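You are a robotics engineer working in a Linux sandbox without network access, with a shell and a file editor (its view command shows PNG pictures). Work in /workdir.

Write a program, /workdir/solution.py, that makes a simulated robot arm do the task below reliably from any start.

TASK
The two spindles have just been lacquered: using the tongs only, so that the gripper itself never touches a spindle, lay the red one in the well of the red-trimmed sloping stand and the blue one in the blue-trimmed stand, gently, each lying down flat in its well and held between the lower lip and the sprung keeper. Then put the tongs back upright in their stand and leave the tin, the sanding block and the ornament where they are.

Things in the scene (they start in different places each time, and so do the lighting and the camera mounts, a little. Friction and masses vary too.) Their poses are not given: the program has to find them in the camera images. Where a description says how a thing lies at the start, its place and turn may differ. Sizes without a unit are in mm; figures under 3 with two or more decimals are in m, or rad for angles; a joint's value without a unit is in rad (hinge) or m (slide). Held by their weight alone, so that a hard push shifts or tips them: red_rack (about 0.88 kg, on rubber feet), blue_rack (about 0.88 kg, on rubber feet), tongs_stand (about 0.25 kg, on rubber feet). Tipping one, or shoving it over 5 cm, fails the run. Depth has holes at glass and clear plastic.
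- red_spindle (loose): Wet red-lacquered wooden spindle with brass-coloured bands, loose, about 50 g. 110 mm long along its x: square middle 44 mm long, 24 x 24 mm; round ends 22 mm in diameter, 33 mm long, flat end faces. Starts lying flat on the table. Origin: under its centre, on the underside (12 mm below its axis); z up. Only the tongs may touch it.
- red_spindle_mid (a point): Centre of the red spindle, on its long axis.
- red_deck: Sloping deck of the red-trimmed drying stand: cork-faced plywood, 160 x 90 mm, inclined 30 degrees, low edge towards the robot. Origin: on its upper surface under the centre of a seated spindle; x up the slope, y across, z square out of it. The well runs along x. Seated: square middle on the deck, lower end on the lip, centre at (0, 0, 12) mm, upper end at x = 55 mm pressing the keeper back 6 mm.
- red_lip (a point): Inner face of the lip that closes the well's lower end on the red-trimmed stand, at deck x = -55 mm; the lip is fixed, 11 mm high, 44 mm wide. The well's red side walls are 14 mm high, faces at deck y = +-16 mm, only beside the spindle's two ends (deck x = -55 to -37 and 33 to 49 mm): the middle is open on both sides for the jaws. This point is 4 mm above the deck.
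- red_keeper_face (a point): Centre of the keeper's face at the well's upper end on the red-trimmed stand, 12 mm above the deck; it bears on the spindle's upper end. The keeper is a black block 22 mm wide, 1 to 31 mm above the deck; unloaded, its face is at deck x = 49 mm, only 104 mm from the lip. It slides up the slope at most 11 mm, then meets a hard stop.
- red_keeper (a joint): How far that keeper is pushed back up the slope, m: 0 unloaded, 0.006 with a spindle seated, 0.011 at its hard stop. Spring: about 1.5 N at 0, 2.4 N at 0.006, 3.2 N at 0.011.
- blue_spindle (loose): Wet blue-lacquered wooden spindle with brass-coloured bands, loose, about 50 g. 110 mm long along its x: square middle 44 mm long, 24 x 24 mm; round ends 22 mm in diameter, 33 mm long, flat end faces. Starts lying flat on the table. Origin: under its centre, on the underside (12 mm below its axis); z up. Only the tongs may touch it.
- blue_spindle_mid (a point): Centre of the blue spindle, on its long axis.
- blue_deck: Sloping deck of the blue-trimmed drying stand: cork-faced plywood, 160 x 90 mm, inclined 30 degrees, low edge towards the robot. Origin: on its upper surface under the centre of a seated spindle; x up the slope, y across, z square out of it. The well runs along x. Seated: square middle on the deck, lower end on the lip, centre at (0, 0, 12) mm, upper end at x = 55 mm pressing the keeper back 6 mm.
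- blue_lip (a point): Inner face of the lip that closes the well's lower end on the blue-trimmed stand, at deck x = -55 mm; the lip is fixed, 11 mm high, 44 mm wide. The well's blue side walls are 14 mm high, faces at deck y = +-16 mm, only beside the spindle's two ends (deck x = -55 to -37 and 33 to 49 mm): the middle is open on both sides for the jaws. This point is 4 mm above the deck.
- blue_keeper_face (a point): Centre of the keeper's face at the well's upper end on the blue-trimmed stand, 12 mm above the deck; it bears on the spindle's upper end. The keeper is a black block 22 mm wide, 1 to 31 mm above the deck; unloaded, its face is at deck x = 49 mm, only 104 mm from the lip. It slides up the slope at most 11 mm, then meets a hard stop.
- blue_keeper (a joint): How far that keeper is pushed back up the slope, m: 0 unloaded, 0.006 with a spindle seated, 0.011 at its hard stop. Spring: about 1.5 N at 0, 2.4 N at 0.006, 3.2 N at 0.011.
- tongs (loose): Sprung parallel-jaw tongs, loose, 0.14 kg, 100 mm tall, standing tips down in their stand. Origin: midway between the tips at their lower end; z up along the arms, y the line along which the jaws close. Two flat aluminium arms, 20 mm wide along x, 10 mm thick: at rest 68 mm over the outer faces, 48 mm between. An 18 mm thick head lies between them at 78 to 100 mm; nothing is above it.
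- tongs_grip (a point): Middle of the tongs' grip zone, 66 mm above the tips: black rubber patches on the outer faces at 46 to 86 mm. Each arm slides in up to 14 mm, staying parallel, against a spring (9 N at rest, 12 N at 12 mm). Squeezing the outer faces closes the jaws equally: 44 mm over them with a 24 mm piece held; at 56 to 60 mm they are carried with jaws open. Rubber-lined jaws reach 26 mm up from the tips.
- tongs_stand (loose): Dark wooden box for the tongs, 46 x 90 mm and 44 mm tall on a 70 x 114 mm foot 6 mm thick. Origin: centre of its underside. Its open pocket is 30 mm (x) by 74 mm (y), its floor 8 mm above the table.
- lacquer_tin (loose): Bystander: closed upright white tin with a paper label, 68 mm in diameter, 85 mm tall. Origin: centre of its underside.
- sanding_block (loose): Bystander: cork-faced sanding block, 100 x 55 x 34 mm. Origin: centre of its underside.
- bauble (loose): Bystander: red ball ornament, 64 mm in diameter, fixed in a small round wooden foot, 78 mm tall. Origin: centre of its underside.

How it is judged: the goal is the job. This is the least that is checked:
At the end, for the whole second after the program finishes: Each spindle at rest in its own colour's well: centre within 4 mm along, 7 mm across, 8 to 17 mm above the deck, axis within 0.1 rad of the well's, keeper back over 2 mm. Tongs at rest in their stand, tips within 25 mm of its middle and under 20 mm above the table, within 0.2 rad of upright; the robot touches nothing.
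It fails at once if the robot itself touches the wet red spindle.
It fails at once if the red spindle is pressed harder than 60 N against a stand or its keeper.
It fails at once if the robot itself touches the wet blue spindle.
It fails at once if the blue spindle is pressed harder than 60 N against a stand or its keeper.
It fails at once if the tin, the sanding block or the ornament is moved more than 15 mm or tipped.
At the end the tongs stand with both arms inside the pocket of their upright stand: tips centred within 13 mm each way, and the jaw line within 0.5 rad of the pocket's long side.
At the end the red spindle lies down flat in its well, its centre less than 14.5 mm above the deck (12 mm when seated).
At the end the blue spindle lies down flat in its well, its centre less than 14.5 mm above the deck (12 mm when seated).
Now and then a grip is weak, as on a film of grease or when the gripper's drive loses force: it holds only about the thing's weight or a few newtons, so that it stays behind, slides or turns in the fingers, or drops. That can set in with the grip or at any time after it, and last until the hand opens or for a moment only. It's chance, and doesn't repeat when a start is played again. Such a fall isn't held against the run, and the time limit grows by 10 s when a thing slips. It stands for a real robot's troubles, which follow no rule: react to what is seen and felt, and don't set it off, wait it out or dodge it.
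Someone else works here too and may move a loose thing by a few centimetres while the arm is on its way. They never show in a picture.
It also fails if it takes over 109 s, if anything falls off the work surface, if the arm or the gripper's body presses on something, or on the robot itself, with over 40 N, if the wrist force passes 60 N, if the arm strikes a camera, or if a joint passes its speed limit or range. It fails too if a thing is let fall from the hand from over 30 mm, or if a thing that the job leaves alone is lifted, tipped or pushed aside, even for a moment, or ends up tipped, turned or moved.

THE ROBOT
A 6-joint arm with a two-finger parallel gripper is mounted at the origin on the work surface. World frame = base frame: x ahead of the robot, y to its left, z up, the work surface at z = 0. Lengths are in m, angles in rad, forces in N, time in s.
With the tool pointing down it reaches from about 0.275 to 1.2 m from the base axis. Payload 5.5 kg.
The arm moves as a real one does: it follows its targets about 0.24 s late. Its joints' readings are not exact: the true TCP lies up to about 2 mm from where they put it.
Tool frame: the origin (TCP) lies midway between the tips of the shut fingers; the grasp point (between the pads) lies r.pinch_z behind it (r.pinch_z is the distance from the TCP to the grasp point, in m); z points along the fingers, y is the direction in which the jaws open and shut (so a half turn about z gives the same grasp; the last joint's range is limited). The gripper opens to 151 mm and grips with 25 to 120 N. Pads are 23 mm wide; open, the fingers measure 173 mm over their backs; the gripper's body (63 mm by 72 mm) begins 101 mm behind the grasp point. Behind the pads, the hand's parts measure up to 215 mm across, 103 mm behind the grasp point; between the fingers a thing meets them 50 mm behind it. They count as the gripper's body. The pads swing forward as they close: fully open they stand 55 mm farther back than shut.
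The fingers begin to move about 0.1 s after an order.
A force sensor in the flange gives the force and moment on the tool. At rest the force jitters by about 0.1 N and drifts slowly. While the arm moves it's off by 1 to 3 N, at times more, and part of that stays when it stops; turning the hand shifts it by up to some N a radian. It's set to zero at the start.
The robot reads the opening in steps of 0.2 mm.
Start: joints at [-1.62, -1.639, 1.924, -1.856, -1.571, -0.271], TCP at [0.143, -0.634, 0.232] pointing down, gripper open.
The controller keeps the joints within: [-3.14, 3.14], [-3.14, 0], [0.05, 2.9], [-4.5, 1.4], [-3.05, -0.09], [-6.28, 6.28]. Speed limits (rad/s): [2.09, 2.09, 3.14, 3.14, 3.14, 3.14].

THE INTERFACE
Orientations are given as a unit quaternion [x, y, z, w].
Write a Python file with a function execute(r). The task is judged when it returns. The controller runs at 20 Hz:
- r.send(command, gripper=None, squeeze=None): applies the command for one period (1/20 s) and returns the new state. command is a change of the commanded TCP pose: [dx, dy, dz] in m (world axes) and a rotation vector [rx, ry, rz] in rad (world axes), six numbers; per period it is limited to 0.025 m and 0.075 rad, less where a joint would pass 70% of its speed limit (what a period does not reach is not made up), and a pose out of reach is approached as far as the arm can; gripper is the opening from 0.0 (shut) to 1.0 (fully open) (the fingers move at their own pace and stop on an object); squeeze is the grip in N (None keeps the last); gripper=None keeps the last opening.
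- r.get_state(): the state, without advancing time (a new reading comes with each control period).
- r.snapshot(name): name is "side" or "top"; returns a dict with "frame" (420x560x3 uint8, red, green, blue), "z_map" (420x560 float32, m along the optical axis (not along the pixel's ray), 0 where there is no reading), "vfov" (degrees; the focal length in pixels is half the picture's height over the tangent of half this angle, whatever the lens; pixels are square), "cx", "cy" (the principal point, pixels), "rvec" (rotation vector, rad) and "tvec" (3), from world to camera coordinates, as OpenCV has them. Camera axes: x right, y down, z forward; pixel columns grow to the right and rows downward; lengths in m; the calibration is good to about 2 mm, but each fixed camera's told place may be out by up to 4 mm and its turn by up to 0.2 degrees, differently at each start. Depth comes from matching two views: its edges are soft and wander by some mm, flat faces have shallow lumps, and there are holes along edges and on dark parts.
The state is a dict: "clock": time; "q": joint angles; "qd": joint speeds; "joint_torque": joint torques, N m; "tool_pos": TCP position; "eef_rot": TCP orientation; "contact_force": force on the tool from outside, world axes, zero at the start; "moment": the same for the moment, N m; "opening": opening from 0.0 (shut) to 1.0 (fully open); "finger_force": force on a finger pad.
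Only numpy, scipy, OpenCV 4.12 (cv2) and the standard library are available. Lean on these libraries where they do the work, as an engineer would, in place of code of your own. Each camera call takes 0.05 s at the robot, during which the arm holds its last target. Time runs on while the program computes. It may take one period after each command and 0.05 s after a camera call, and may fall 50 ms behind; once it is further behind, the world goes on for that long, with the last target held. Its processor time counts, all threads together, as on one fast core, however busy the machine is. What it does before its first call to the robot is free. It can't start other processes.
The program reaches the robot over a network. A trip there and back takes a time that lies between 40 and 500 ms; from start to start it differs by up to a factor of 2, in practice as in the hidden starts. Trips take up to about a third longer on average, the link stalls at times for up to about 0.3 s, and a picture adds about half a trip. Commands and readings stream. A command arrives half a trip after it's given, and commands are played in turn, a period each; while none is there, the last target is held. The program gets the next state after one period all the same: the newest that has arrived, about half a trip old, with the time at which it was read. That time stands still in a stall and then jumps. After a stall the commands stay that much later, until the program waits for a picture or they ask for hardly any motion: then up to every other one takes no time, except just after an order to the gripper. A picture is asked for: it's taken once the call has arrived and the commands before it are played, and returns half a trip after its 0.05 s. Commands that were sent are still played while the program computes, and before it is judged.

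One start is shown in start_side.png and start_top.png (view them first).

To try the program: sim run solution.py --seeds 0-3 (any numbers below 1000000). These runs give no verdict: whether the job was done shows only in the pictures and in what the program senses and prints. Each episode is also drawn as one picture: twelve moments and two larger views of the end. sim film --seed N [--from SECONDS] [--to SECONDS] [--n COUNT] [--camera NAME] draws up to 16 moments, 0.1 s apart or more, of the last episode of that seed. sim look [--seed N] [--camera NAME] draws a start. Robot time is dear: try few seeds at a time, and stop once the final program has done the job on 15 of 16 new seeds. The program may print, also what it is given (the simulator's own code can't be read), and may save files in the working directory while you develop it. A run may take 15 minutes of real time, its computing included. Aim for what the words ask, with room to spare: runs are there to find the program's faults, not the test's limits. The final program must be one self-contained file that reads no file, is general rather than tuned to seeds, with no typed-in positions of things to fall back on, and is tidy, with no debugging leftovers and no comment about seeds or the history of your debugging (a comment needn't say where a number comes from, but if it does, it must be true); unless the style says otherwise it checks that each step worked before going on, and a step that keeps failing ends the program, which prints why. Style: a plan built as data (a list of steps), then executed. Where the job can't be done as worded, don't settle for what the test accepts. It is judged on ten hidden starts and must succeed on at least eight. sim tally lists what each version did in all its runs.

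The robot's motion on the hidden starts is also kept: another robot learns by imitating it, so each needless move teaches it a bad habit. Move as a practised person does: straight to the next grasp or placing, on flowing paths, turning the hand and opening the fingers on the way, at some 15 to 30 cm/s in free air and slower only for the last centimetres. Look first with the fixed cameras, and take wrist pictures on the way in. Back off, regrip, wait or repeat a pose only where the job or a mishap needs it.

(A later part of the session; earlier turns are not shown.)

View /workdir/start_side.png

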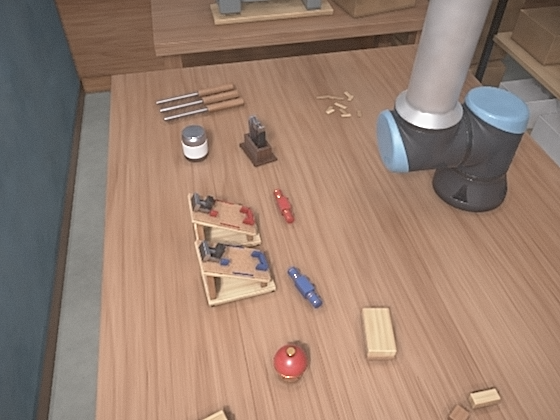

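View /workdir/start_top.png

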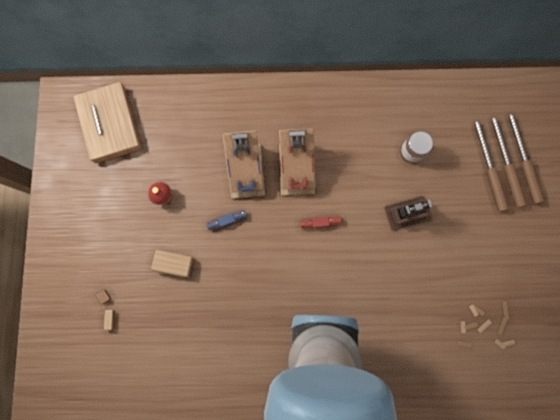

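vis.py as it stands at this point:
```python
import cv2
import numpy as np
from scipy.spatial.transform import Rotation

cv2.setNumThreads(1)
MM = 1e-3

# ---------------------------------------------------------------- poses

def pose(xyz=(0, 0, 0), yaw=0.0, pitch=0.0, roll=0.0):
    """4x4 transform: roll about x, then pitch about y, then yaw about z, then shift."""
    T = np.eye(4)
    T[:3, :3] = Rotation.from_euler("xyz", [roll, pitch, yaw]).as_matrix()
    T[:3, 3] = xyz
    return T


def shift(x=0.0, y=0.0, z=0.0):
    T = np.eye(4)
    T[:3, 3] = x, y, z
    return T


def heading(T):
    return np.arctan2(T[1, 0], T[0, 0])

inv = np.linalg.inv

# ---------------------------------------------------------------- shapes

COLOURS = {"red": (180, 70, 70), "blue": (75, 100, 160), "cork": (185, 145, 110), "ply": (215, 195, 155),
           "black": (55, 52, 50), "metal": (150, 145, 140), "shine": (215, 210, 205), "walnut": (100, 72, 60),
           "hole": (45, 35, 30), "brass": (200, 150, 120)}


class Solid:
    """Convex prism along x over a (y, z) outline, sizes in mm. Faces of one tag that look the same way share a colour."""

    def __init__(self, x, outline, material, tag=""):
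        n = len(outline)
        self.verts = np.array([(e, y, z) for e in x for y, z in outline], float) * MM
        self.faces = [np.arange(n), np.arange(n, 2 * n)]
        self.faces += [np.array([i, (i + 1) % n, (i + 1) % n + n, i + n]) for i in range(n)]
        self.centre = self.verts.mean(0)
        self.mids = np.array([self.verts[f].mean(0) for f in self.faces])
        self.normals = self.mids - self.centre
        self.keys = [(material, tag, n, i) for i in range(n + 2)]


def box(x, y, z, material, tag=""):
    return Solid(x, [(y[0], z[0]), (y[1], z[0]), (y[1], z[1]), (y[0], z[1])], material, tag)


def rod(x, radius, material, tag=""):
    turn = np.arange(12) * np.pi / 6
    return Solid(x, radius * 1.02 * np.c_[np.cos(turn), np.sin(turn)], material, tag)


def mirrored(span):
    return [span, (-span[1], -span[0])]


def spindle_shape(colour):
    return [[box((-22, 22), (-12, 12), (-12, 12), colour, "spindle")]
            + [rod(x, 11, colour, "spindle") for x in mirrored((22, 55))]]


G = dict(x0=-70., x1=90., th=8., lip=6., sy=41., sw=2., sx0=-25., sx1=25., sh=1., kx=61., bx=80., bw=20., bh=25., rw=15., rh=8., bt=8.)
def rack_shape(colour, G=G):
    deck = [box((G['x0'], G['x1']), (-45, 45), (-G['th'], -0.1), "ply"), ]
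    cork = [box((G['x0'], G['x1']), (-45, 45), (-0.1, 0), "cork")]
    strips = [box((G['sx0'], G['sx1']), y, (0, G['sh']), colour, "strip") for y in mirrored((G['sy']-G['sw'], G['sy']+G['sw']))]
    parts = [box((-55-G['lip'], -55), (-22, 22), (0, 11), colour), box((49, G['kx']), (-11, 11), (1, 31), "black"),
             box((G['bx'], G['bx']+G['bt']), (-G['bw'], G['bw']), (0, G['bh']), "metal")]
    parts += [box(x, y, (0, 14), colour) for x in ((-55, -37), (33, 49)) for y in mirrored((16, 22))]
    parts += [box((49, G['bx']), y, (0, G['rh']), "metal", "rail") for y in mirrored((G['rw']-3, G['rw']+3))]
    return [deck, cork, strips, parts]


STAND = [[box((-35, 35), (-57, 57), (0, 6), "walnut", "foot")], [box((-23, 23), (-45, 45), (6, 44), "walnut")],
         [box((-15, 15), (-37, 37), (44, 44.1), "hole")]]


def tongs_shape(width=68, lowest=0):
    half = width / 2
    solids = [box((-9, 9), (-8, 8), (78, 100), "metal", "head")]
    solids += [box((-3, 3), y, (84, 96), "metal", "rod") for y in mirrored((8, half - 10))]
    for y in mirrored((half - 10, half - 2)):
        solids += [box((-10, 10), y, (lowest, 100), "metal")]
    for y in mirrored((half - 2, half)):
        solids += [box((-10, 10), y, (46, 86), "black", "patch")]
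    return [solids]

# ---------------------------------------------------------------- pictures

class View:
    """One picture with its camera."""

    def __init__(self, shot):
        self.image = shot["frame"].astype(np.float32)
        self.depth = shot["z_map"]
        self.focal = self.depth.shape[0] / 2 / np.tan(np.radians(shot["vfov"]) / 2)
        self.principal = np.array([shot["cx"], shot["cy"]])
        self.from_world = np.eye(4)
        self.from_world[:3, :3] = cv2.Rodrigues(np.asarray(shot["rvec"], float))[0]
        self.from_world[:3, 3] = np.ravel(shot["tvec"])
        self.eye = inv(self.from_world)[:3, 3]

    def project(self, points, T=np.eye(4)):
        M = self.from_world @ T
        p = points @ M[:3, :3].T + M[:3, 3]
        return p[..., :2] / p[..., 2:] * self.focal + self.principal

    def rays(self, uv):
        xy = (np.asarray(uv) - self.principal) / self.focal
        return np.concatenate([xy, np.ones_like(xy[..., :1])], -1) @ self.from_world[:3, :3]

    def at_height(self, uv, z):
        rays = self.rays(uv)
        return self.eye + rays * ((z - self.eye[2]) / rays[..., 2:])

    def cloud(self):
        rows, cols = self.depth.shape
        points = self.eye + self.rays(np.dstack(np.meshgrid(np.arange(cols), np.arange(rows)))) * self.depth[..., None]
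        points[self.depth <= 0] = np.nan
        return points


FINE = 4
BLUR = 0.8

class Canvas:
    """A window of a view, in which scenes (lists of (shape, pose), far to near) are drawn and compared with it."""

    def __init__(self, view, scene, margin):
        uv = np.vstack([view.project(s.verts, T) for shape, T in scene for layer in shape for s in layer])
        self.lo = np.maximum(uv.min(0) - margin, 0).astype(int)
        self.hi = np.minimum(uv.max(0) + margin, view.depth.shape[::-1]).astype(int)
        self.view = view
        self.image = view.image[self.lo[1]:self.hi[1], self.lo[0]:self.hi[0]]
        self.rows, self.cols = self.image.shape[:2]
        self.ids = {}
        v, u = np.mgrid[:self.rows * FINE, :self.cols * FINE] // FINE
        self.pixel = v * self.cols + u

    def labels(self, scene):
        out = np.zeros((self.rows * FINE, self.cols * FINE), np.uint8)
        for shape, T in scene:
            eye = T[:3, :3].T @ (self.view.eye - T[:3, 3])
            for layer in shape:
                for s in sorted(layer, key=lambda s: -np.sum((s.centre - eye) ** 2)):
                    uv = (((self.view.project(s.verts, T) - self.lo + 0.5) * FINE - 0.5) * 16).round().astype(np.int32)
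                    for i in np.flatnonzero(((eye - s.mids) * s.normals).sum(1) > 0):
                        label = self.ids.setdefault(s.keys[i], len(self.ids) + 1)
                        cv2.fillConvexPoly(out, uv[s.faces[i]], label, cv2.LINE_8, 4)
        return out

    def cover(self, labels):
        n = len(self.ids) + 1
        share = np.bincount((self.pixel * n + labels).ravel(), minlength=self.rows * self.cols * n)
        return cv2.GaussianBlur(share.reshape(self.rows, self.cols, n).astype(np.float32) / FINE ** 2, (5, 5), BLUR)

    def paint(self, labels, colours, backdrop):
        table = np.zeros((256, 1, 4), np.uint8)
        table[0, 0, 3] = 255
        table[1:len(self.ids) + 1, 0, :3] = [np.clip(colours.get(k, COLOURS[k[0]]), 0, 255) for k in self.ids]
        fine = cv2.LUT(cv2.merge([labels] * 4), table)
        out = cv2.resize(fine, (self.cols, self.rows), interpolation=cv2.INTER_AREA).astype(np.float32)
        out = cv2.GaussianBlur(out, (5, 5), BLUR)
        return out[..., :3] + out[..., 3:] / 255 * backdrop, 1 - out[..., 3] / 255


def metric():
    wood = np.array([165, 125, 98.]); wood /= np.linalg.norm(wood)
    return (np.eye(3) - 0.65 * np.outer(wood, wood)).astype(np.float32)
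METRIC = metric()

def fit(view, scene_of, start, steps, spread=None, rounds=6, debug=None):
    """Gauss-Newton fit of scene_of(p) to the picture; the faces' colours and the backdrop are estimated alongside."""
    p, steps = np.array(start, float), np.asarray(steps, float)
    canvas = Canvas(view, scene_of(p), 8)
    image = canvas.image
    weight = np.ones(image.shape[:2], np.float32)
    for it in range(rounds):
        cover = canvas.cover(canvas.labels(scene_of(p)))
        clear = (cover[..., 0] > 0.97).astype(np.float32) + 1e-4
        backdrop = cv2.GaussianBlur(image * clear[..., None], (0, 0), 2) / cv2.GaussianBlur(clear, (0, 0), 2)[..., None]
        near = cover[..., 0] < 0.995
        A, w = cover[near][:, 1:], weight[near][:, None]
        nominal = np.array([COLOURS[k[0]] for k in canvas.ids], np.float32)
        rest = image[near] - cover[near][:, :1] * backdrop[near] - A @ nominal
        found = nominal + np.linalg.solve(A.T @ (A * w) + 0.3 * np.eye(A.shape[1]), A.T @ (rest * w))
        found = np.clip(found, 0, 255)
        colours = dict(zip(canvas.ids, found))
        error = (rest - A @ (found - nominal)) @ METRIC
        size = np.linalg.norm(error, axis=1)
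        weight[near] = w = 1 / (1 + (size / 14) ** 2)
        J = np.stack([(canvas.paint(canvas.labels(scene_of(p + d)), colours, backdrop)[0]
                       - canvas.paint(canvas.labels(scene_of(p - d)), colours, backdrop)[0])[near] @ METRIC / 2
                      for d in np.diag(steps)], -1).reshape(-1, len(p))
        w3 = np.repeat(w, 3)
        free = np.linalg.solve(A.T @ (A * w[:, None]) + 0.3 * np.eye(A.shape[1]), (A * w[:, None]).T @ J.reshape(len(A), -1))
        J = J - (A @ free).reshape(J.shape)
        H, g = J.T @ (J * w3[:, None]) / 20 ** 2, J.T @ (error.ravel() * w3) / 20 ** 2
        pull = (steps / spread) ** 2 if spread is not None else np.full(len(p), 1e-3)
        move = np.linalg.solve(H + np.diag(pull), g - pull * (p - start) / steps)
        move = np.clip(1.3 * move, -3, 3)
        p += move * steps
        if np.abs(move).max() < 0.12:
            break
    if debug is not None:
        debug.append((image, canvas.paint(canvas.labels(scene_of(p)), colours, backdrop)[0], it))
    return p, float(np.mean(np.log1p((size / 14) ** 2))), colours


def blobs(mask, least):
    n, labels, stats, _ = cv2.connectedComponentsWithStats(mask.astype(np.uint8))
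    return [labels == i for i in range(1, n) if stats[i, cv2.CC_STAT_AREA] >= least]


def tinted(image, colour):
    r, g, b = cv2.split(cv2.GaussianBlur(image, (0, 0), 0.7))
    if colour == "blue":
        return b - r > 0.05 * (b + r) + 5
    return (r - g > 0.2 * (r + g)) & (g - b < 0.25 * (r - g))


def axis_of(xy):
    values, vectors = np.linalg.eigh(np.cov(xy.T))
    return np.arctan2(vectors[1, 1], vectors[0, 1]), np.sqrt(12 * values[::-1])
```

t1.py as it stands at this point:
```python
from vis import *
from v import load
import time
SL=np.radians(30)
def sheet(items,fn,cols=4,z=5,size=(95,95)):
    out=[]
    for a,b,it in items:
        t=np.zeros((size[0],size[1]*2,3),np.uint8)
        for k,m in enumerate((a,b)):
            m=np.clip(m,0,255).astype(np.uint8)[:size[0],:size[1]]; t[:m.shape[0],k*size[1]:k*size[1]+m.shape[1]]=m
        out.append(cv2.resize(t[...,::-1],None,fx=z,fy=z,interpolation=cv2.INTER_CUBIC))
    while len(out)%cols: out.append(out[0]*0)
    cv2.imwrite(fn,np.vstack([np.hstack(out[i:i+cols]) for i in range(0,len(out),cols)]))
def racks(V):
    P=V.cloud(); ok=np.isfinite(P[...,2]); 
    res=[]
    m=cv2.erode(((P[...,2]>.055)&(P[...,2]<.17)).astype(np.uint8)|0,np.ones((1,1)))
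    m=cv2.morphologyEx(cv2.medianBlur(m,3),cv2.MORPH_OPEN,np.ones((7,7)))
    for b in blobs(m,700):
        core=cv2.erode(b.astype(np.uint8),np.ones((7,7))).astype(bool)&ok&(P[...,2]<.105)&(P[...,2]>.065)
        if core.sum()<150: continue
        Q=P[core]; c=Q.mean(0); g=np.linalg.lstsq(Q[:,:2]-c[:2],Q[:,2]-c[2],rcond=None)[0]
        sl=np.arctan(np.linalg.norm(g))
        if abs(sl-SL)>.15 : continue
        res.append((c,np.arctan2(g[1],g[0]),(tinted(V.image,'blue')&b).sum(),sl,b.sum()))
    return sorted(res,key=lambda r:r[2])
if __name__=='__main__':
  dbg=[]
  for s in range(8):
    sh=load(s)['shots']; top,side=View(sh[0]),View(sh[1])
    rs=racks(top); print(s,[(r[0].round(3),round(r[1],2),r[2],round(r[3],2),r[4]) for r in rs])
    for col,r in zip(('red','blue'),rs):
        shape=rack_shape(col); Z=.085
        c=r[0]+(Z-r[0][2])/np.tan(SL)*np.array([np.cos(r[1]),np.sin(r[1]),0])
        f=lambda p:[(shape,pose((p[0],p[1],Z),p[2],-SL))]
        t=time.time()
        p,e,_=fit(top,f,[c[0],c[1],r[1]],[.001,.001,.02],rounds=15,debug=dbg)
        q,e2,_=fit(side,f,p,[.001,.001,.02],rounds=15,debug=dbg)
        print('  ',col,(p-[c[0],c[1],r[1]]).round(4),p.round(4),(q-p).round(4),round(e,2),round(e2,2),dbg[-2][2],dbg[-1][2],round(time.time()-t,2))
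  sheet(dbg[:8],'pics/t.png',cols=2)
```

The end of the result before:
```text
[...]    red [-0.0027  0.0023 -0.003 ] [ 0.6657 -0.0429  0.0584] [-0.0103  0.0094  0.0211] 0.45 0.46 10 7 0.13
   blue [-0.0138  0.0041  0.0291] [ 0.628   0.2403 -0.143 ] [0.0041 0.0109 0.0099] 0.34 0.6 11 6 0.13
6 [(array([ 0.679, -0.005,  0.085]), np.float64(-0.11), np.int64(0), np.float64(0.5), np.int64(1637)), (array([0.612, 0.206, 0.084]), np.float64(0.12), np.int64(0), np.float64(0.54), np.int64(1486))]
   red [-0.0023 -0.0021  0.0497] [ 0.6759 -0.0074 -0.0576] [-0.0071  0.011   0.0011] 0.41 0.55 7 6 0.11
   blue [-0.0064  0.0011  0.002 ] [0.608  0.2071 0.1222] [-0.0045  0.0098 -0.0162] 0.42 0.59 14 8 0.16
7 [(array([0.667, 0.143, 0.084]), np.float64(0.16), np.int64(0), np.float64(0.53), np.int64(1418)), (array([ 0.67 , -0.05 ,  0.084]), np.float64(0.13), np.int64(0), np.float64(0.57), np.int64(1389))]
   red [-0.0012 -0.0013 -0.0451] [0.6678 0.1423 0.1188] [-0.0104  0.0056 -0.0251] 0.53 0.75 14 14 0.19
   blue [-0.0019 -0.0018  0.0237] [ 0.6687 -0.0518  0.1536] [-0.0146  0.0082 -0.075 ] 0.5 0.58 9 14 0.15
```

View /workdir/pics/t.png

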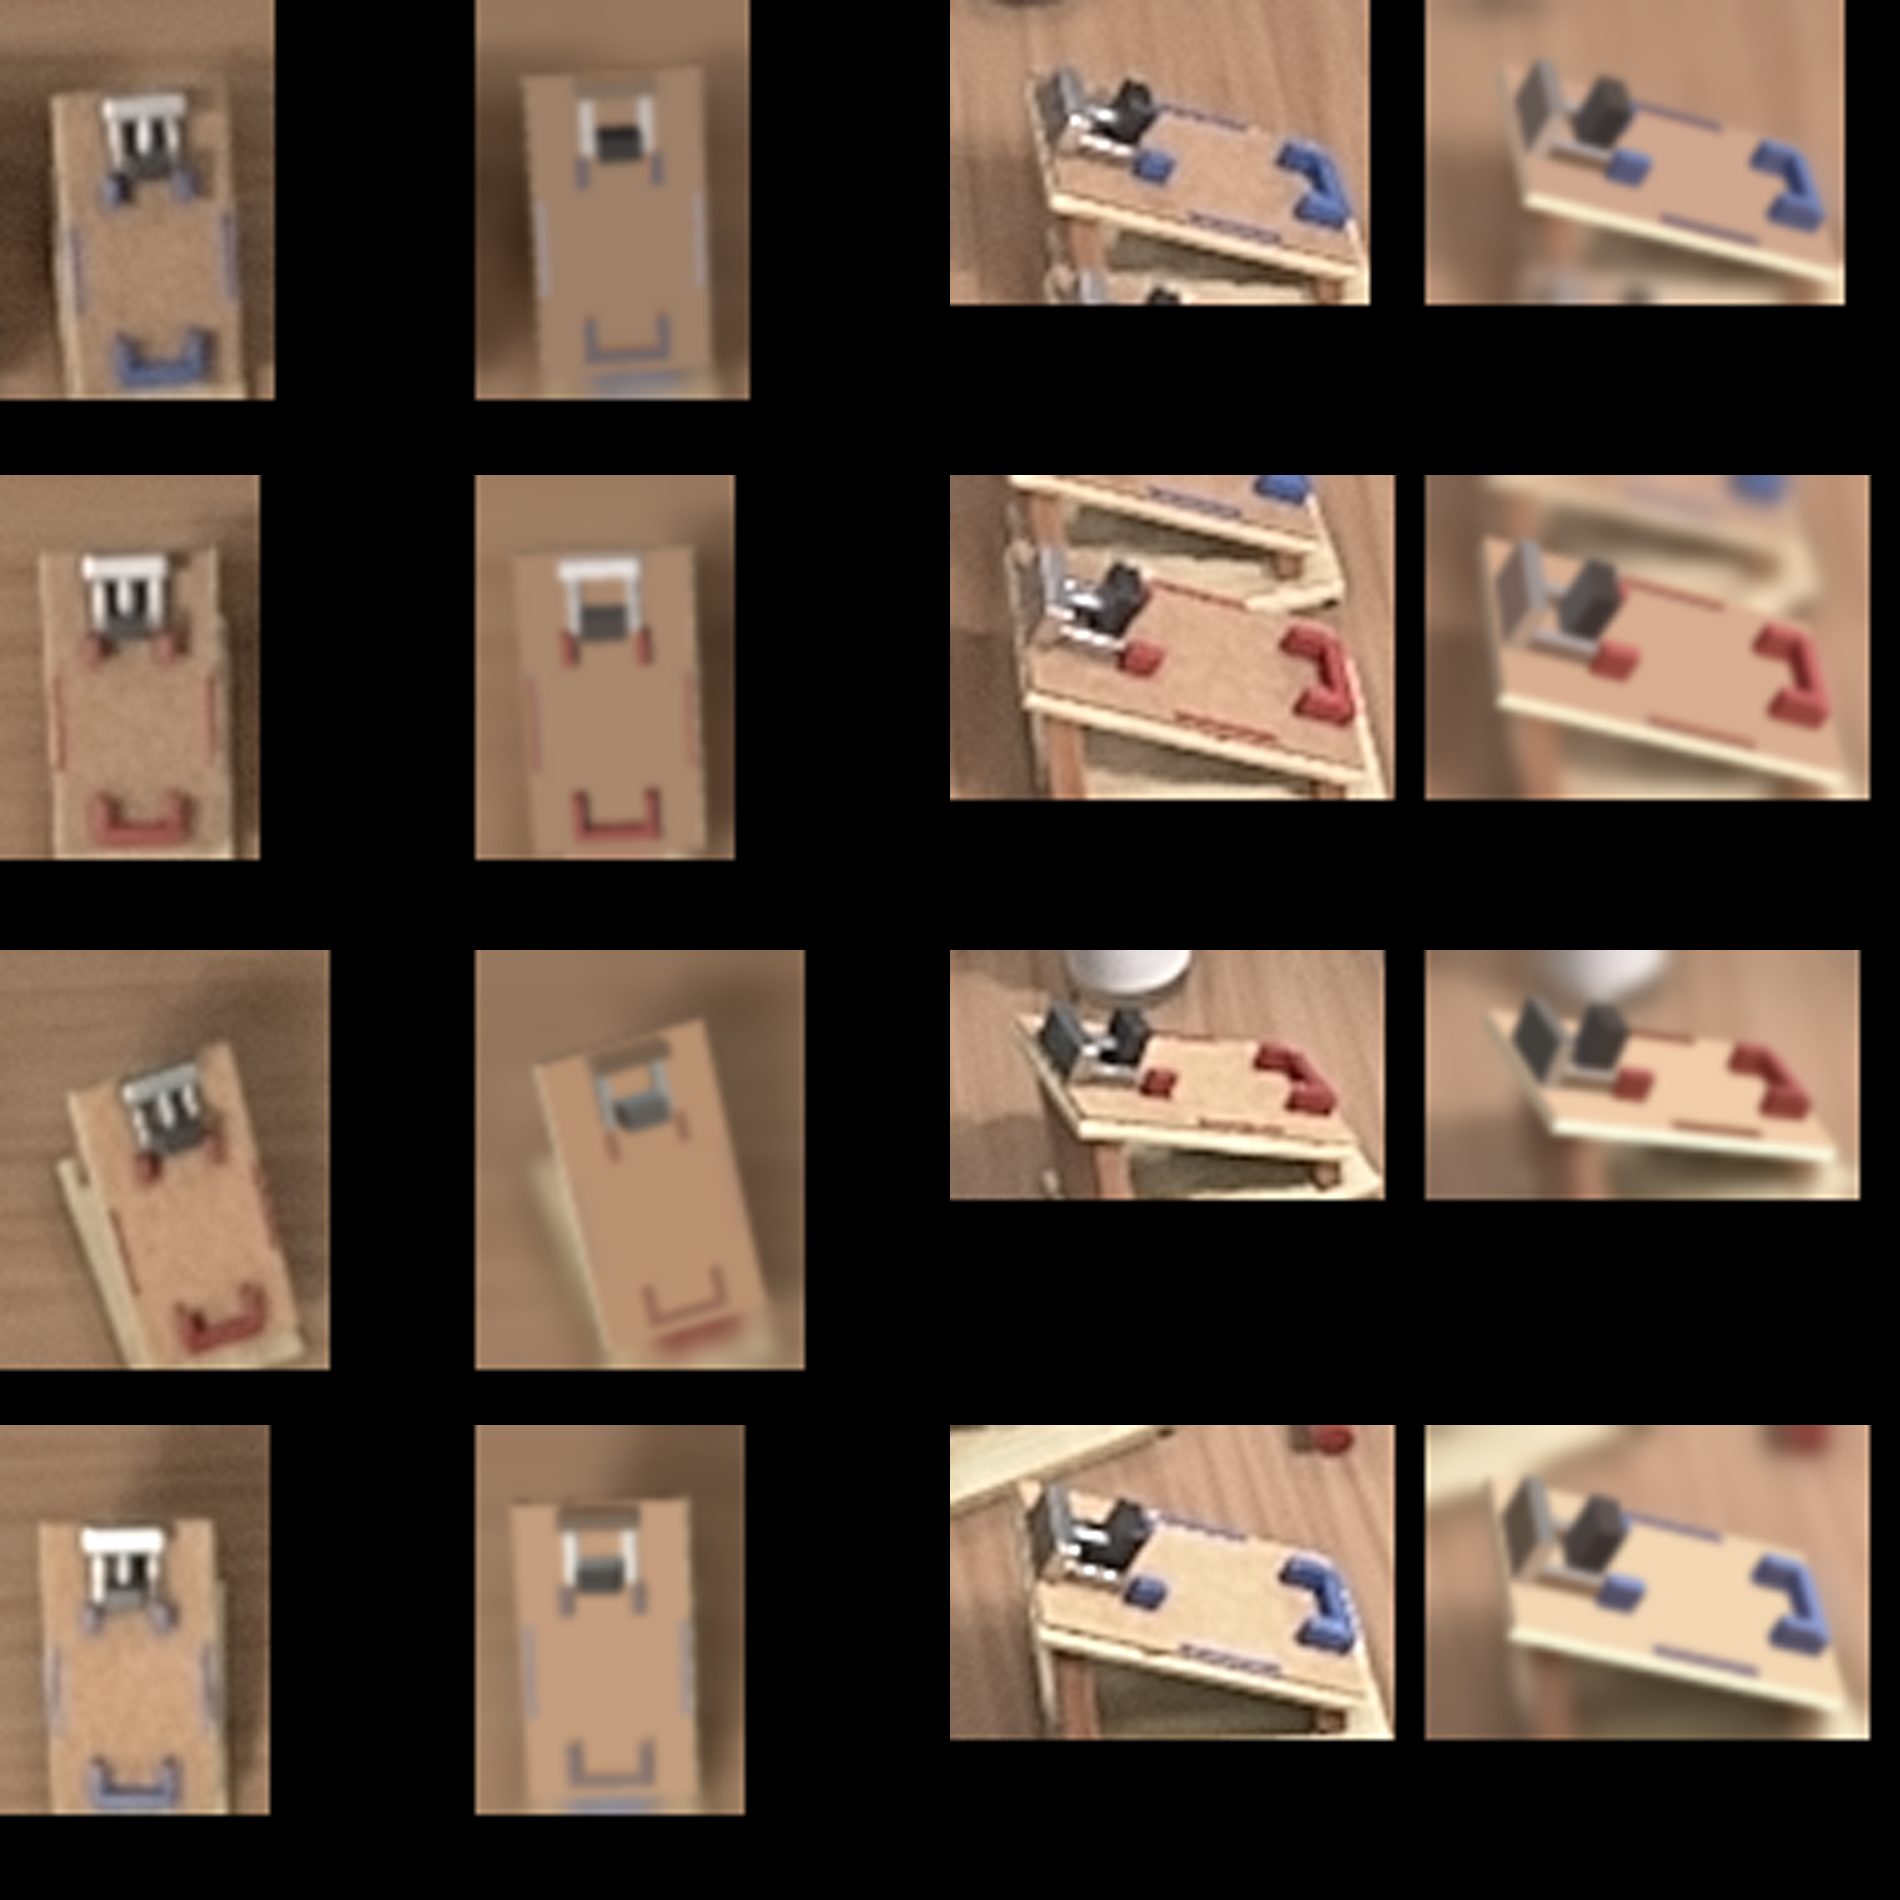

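```bash
cd /workdir; sed -i 's/self.image = shot\["frame"\].astype(np.float32)/self.image = cv2.GaussianBlur(shot["frame"].astype(np.float32), (0, 0), 0.7)/; s/^BLUR = 0.8/BLUR = 0.85/; s/r, g, b = cv2.split(cv2.GaussianBlur(image, (0, 0), 0.7))/r, g, b = cv2.split(image)/; s/return b - r > 0.05 \* (b + r) + 5/return b - r > 0.02 * (b + r)/' vis.py
python3 - <<'E'
s=open('/workdir/vis.py').read()
s=s.replace("""    return [deck, cork, strips, parts]""","""    parts += [box((G['kx'], G['bx']), (-3, 3), (G['pz']-3, G['pz']+3), "metal", "pin")]
    strips += [box((49, G['bx']), (-12, 12), (0, 0.5), "black", "bed")]
    return [deck, cork, strips, parts]""").replace("bt=8.)","bt=8., pz=14.)")
open('/workdir/vis.py','w').write(s)
E
sed -i "s/(tinted(V.image,'blue')&b).sum()/np.percentile((V.image[...,2]-V.image[...,1])[b\&(P[...,2]<.09)]-(V.image[...,0]-V.image[...,1])[b\&(P[...,2]<.09)],97)/" t1.py
cat > t2.py <<'E'
from t1 import *
import pickle
dbg=[];Z=.074;obs=[]
for s in range(8):
    sh=load(s)['shots']; top,side=View(sh[0]),View(sh[1])
    rs=racks(top); print([round(r[2]) for r in rs])
    for col,r in zip(('red','blue'),rs):
        shape=rack_shape(col)
        c=r[0]+(Z-r[0][2])/np.tan(SL)*np.array([np.cos(r[1]),np.sin(r[1]),0])
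        f=lambda p:[(shape,pose((p[0],p[1],Z),p[2],-SL))]
        p,e,_=fit(top,f,[c[0],c[1],r[1]],[.001,.001,.02],rounds=25)
        q,e2,_=fit(side,f,p,[.001,.001,.02],rounds=25)
        obs+=[[top,col,p],[side,col,q]]
        print('  ',col,(p-[c[0],c[1],r[1]]).round(4),p.round(4),(q-p).round(4),round(e,2),round(e2,2))
keys=[k for k in G if k not in('sh',)]
for it in range(3):
    res=[]
    for o in obs:
        V,col,p=o
        f=lambda x:[(rack_shape(col,{**G,**dict(zip(keys,x[3:]))}),pose((x[0],x[1],Z),x[2],-SL))]
        x,e,_=fit(V,f,np.r_[p,[G[k] for k in keys]],[.001,.001,.02]+[1.]*len(keys),np.r_[.01,.01,.1,[2.]*len(keys)],rounds=3)
        res.append(x[3:]); o[2]=x[:3]
    res=np.array(res); print({k:(round(a,1),round(b,1)) for k,a,b in zip(keys,np.median(res[::2],0).tolist(),np.median(res[1::2],0).tolist())})
    G.update(zip(keys,np.median(res,0)))
D=[]
for o in obs:
    V,col,p=o; shape=rack_shape(col)
    o[2],e,_=fit(V,lambda p:[(shape,pose((p[0],p[1],Z),p[2],-SL))],p,[.001,.001,.02],rounds=15,debug=dbg)
D=np.array([obs[i+1][2]-obs[i][2] for i in range(0,32,2)]);print(D.round(4),D.mean(0))
print({k:round(float(v),1) for k,v in G.items()})
sheet(dbg[:8],'pics/t.png',cols=2)
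E
OMP_NUM_THREADS=1 python3 t2.py
```

View /workdir/pics/t.png

```text
[-53, -26]
   red [0.0077 0.0006 0.035 ] [0.6497 0.1398 0.0211] [-0.0049  0.0016 -0.0144] 0.25 0.32
   blue [ 0.0029 -0.0009 -0.0196] [0.6462 0.0018 0.0571] [-0.0044 -0.      0.0024] 0.35 0.35
[-63, -42]
   red [-0.0035 -0.0012 -0.0469] [ 0.654  -0.0588  0.2868] [ 0.003  -0.006  -0.0215] 0.23 0.38
   blue [-0.0008 -0.0002  0.1192] [ 0.5914  0.1536 -0.0237] [ 0.0023 -0.0061 -0.0092] 0.26 0.45
[-51, 11]
   red [ 0.0028 -0.002   0.016 ] [ 0.6433  0.2109 -0.0121] [0.0046 0.0073 0.0366] 0.27 0.23
   blue [ 0.008  -0.0012  0.0099] [ 0.6634 -0.0177 -0.1337] [0.0026 0.0047 0.0016] 0.36 0.28
[-42, 1]
   red [ 0.0055 -0.0023  0.0152] [ 0.6532 -0.0453  0.1696] [0.0028 0.0019 0.0082] 0.2 0.25
   blue [ 0.0078 -0.0003 -0.0297] [ 0.6597  0.1311 -0.0985] [-0.0013  0.0027  0.0031] 0.28 0.38
[-47, -15]
   red [0.0059 0.0012 0.026 ] [0.6191 0.1584 0.0261] [ 0.0032  0.0032 -0.0023] 0.17 0.32
   blue [ 0.0057 -0.0024  0.0038] [ 0.6087  0.0042 -0.0998] [0.0045 0.0042 0.0041] 0.24 0.34
[-48, -21]
   red [ 0.0032 -0.0001  0.0162] [ 0.6526 -0.0465  0.0777] [ 0.0024  0.0004 -0.0038] 0.23 0.27
   blue [0.0075 0.0029 0.0311] [ 0.6305  0.2423 -0.141 ] [0.0009 0.0006 0.0072] 0.26 0.4
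[-52, -27]
   red [0.0054 0.0031 0.0039] [0.6009 0.2068 0.124 ] [ 0.0011  0.0016 -0.0216] 0.14 0.37
   blue [ 0.0095 -0.004   0.0509] [ 0.6688 -0.0073 -0.0563] [-0.0002 -0.0007 -0.0036] 0.21 0.36
[-39, -24]
   red [-0.0022 -0.0048 -0.0584] [ 0.6495 -0.0573  0.0715] [0.0037 0.002  0.0043] 0.2 0.25
   blue [-0.0045 -0.0006 -0.0592] [0.6457 0.1398 0.1047] [ 0.0031  0.0021 -0.0064] 0.22 0.35
{'x0': (-69.2, -69.9), 'x1': (89.8, 90.1), 'th': (8.2, 8.5), 'lip': (9.6, 8.3), 'sy': (40.9, 41.1), 'sw': (4.0, 2.5), 'sx0': (-24.9, -25.0), 'sx1': (24.9, 25.1), 'kx': (61.3, 61.0), 'bx': (80.6, 80.3), 'bw': (19.8, 20.8), 'bh': (24.6, 22.0), 'rw': (14.4, 14.5), 'rh': (8.3, 8.8), 'bt': (9.0, 9.5), 'pz': (13.6, 13.3)}
{'x0': (-69.3, -69.7), 'x1': (90.0, 90.1), 'th': (8.6, 8.6), 'lip': (10.3, 9.1), 'sy': (40.8, 41.1), 'sw': (4.5, 2.9), 'sx0': (-24.8, -25.0), 'sx1': (25.0, 25.1), 'kx': (61.2, 61.0), 'bx': (80.4, 80.0), 'bw': (19.7, 21.0), 'bh': (23.5, 21.1), 'rw': (14.4, 14.1), 'rh': (8.5, 8.6), 'bt': (9.8, 9.8), 'pz': (13.3, 13.3)}
{'x0': (-69.2, -69.3), 'x1': (89.9, 90.1), 'th': (8.9, 8.7), 'lip': (10.6, 9.4), 'sy': (40.8, 41.1), 'sw': (4.1, 3.0), 'sx0': (-24.8, -24.9), 'sx1': (25.0, 25.1), 'kx': (61.0, 61.0), 'bx': (80.3, 79.7), 'bw': (19.7, 20.9), 'bh': (22.3, 20.9), 'rw': (14.4, 14.3), 'rh': (8.7, 8.7), 'bt': (10.0, 10.1), 'pz': (13.2, 12.9)}
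[[-0.0055  0.0012 -0.012 ]
 [-0.0052 -0.0003  0.0091]
 [ 0.0017 -0.0066 -0.0153]
 [ 0.0023 -0.0064  0.0001]
 [ 0.0021  0.0071  0.0198]
 [ 0.0014  0.0049  0.0048]
 [-0.0017  0.0009  0.0102]
 [-0.0014  0.0022  0.0008]
 [ 0.0036  0.0033  0.007 ]
 [ 0.0041  0.004   0.0083]
 [ 0.0014  0.0004 -0.0023]
 [ 0.0007  0.0002  0.0078]
 [ 0.0005  0.0014 -0.0128]
 [-0.0001 -0.0008  0.0019]
 [ 0.0038  0.0014  0.0069]
 [ 0.0041  0.0018 -0.0017]] [0.00073264 0.00092139 0.00203211]
{'x0': -69.2, 'x1': 89.9, 'th': 8.8, 'lip': 10.1, 'sy': 41.0, 'sw': 3.6, 'sx0': -24.9, 'sx1': 25.1, 'sh': 1.0, 'kx': 61.0, 'bx': 80.0, 'bw': 20.3, 'bh': 21.7, 'rw': 14.4, 'rh': 8.7, 'bt': 10.1, 'pz': 13.1}
```

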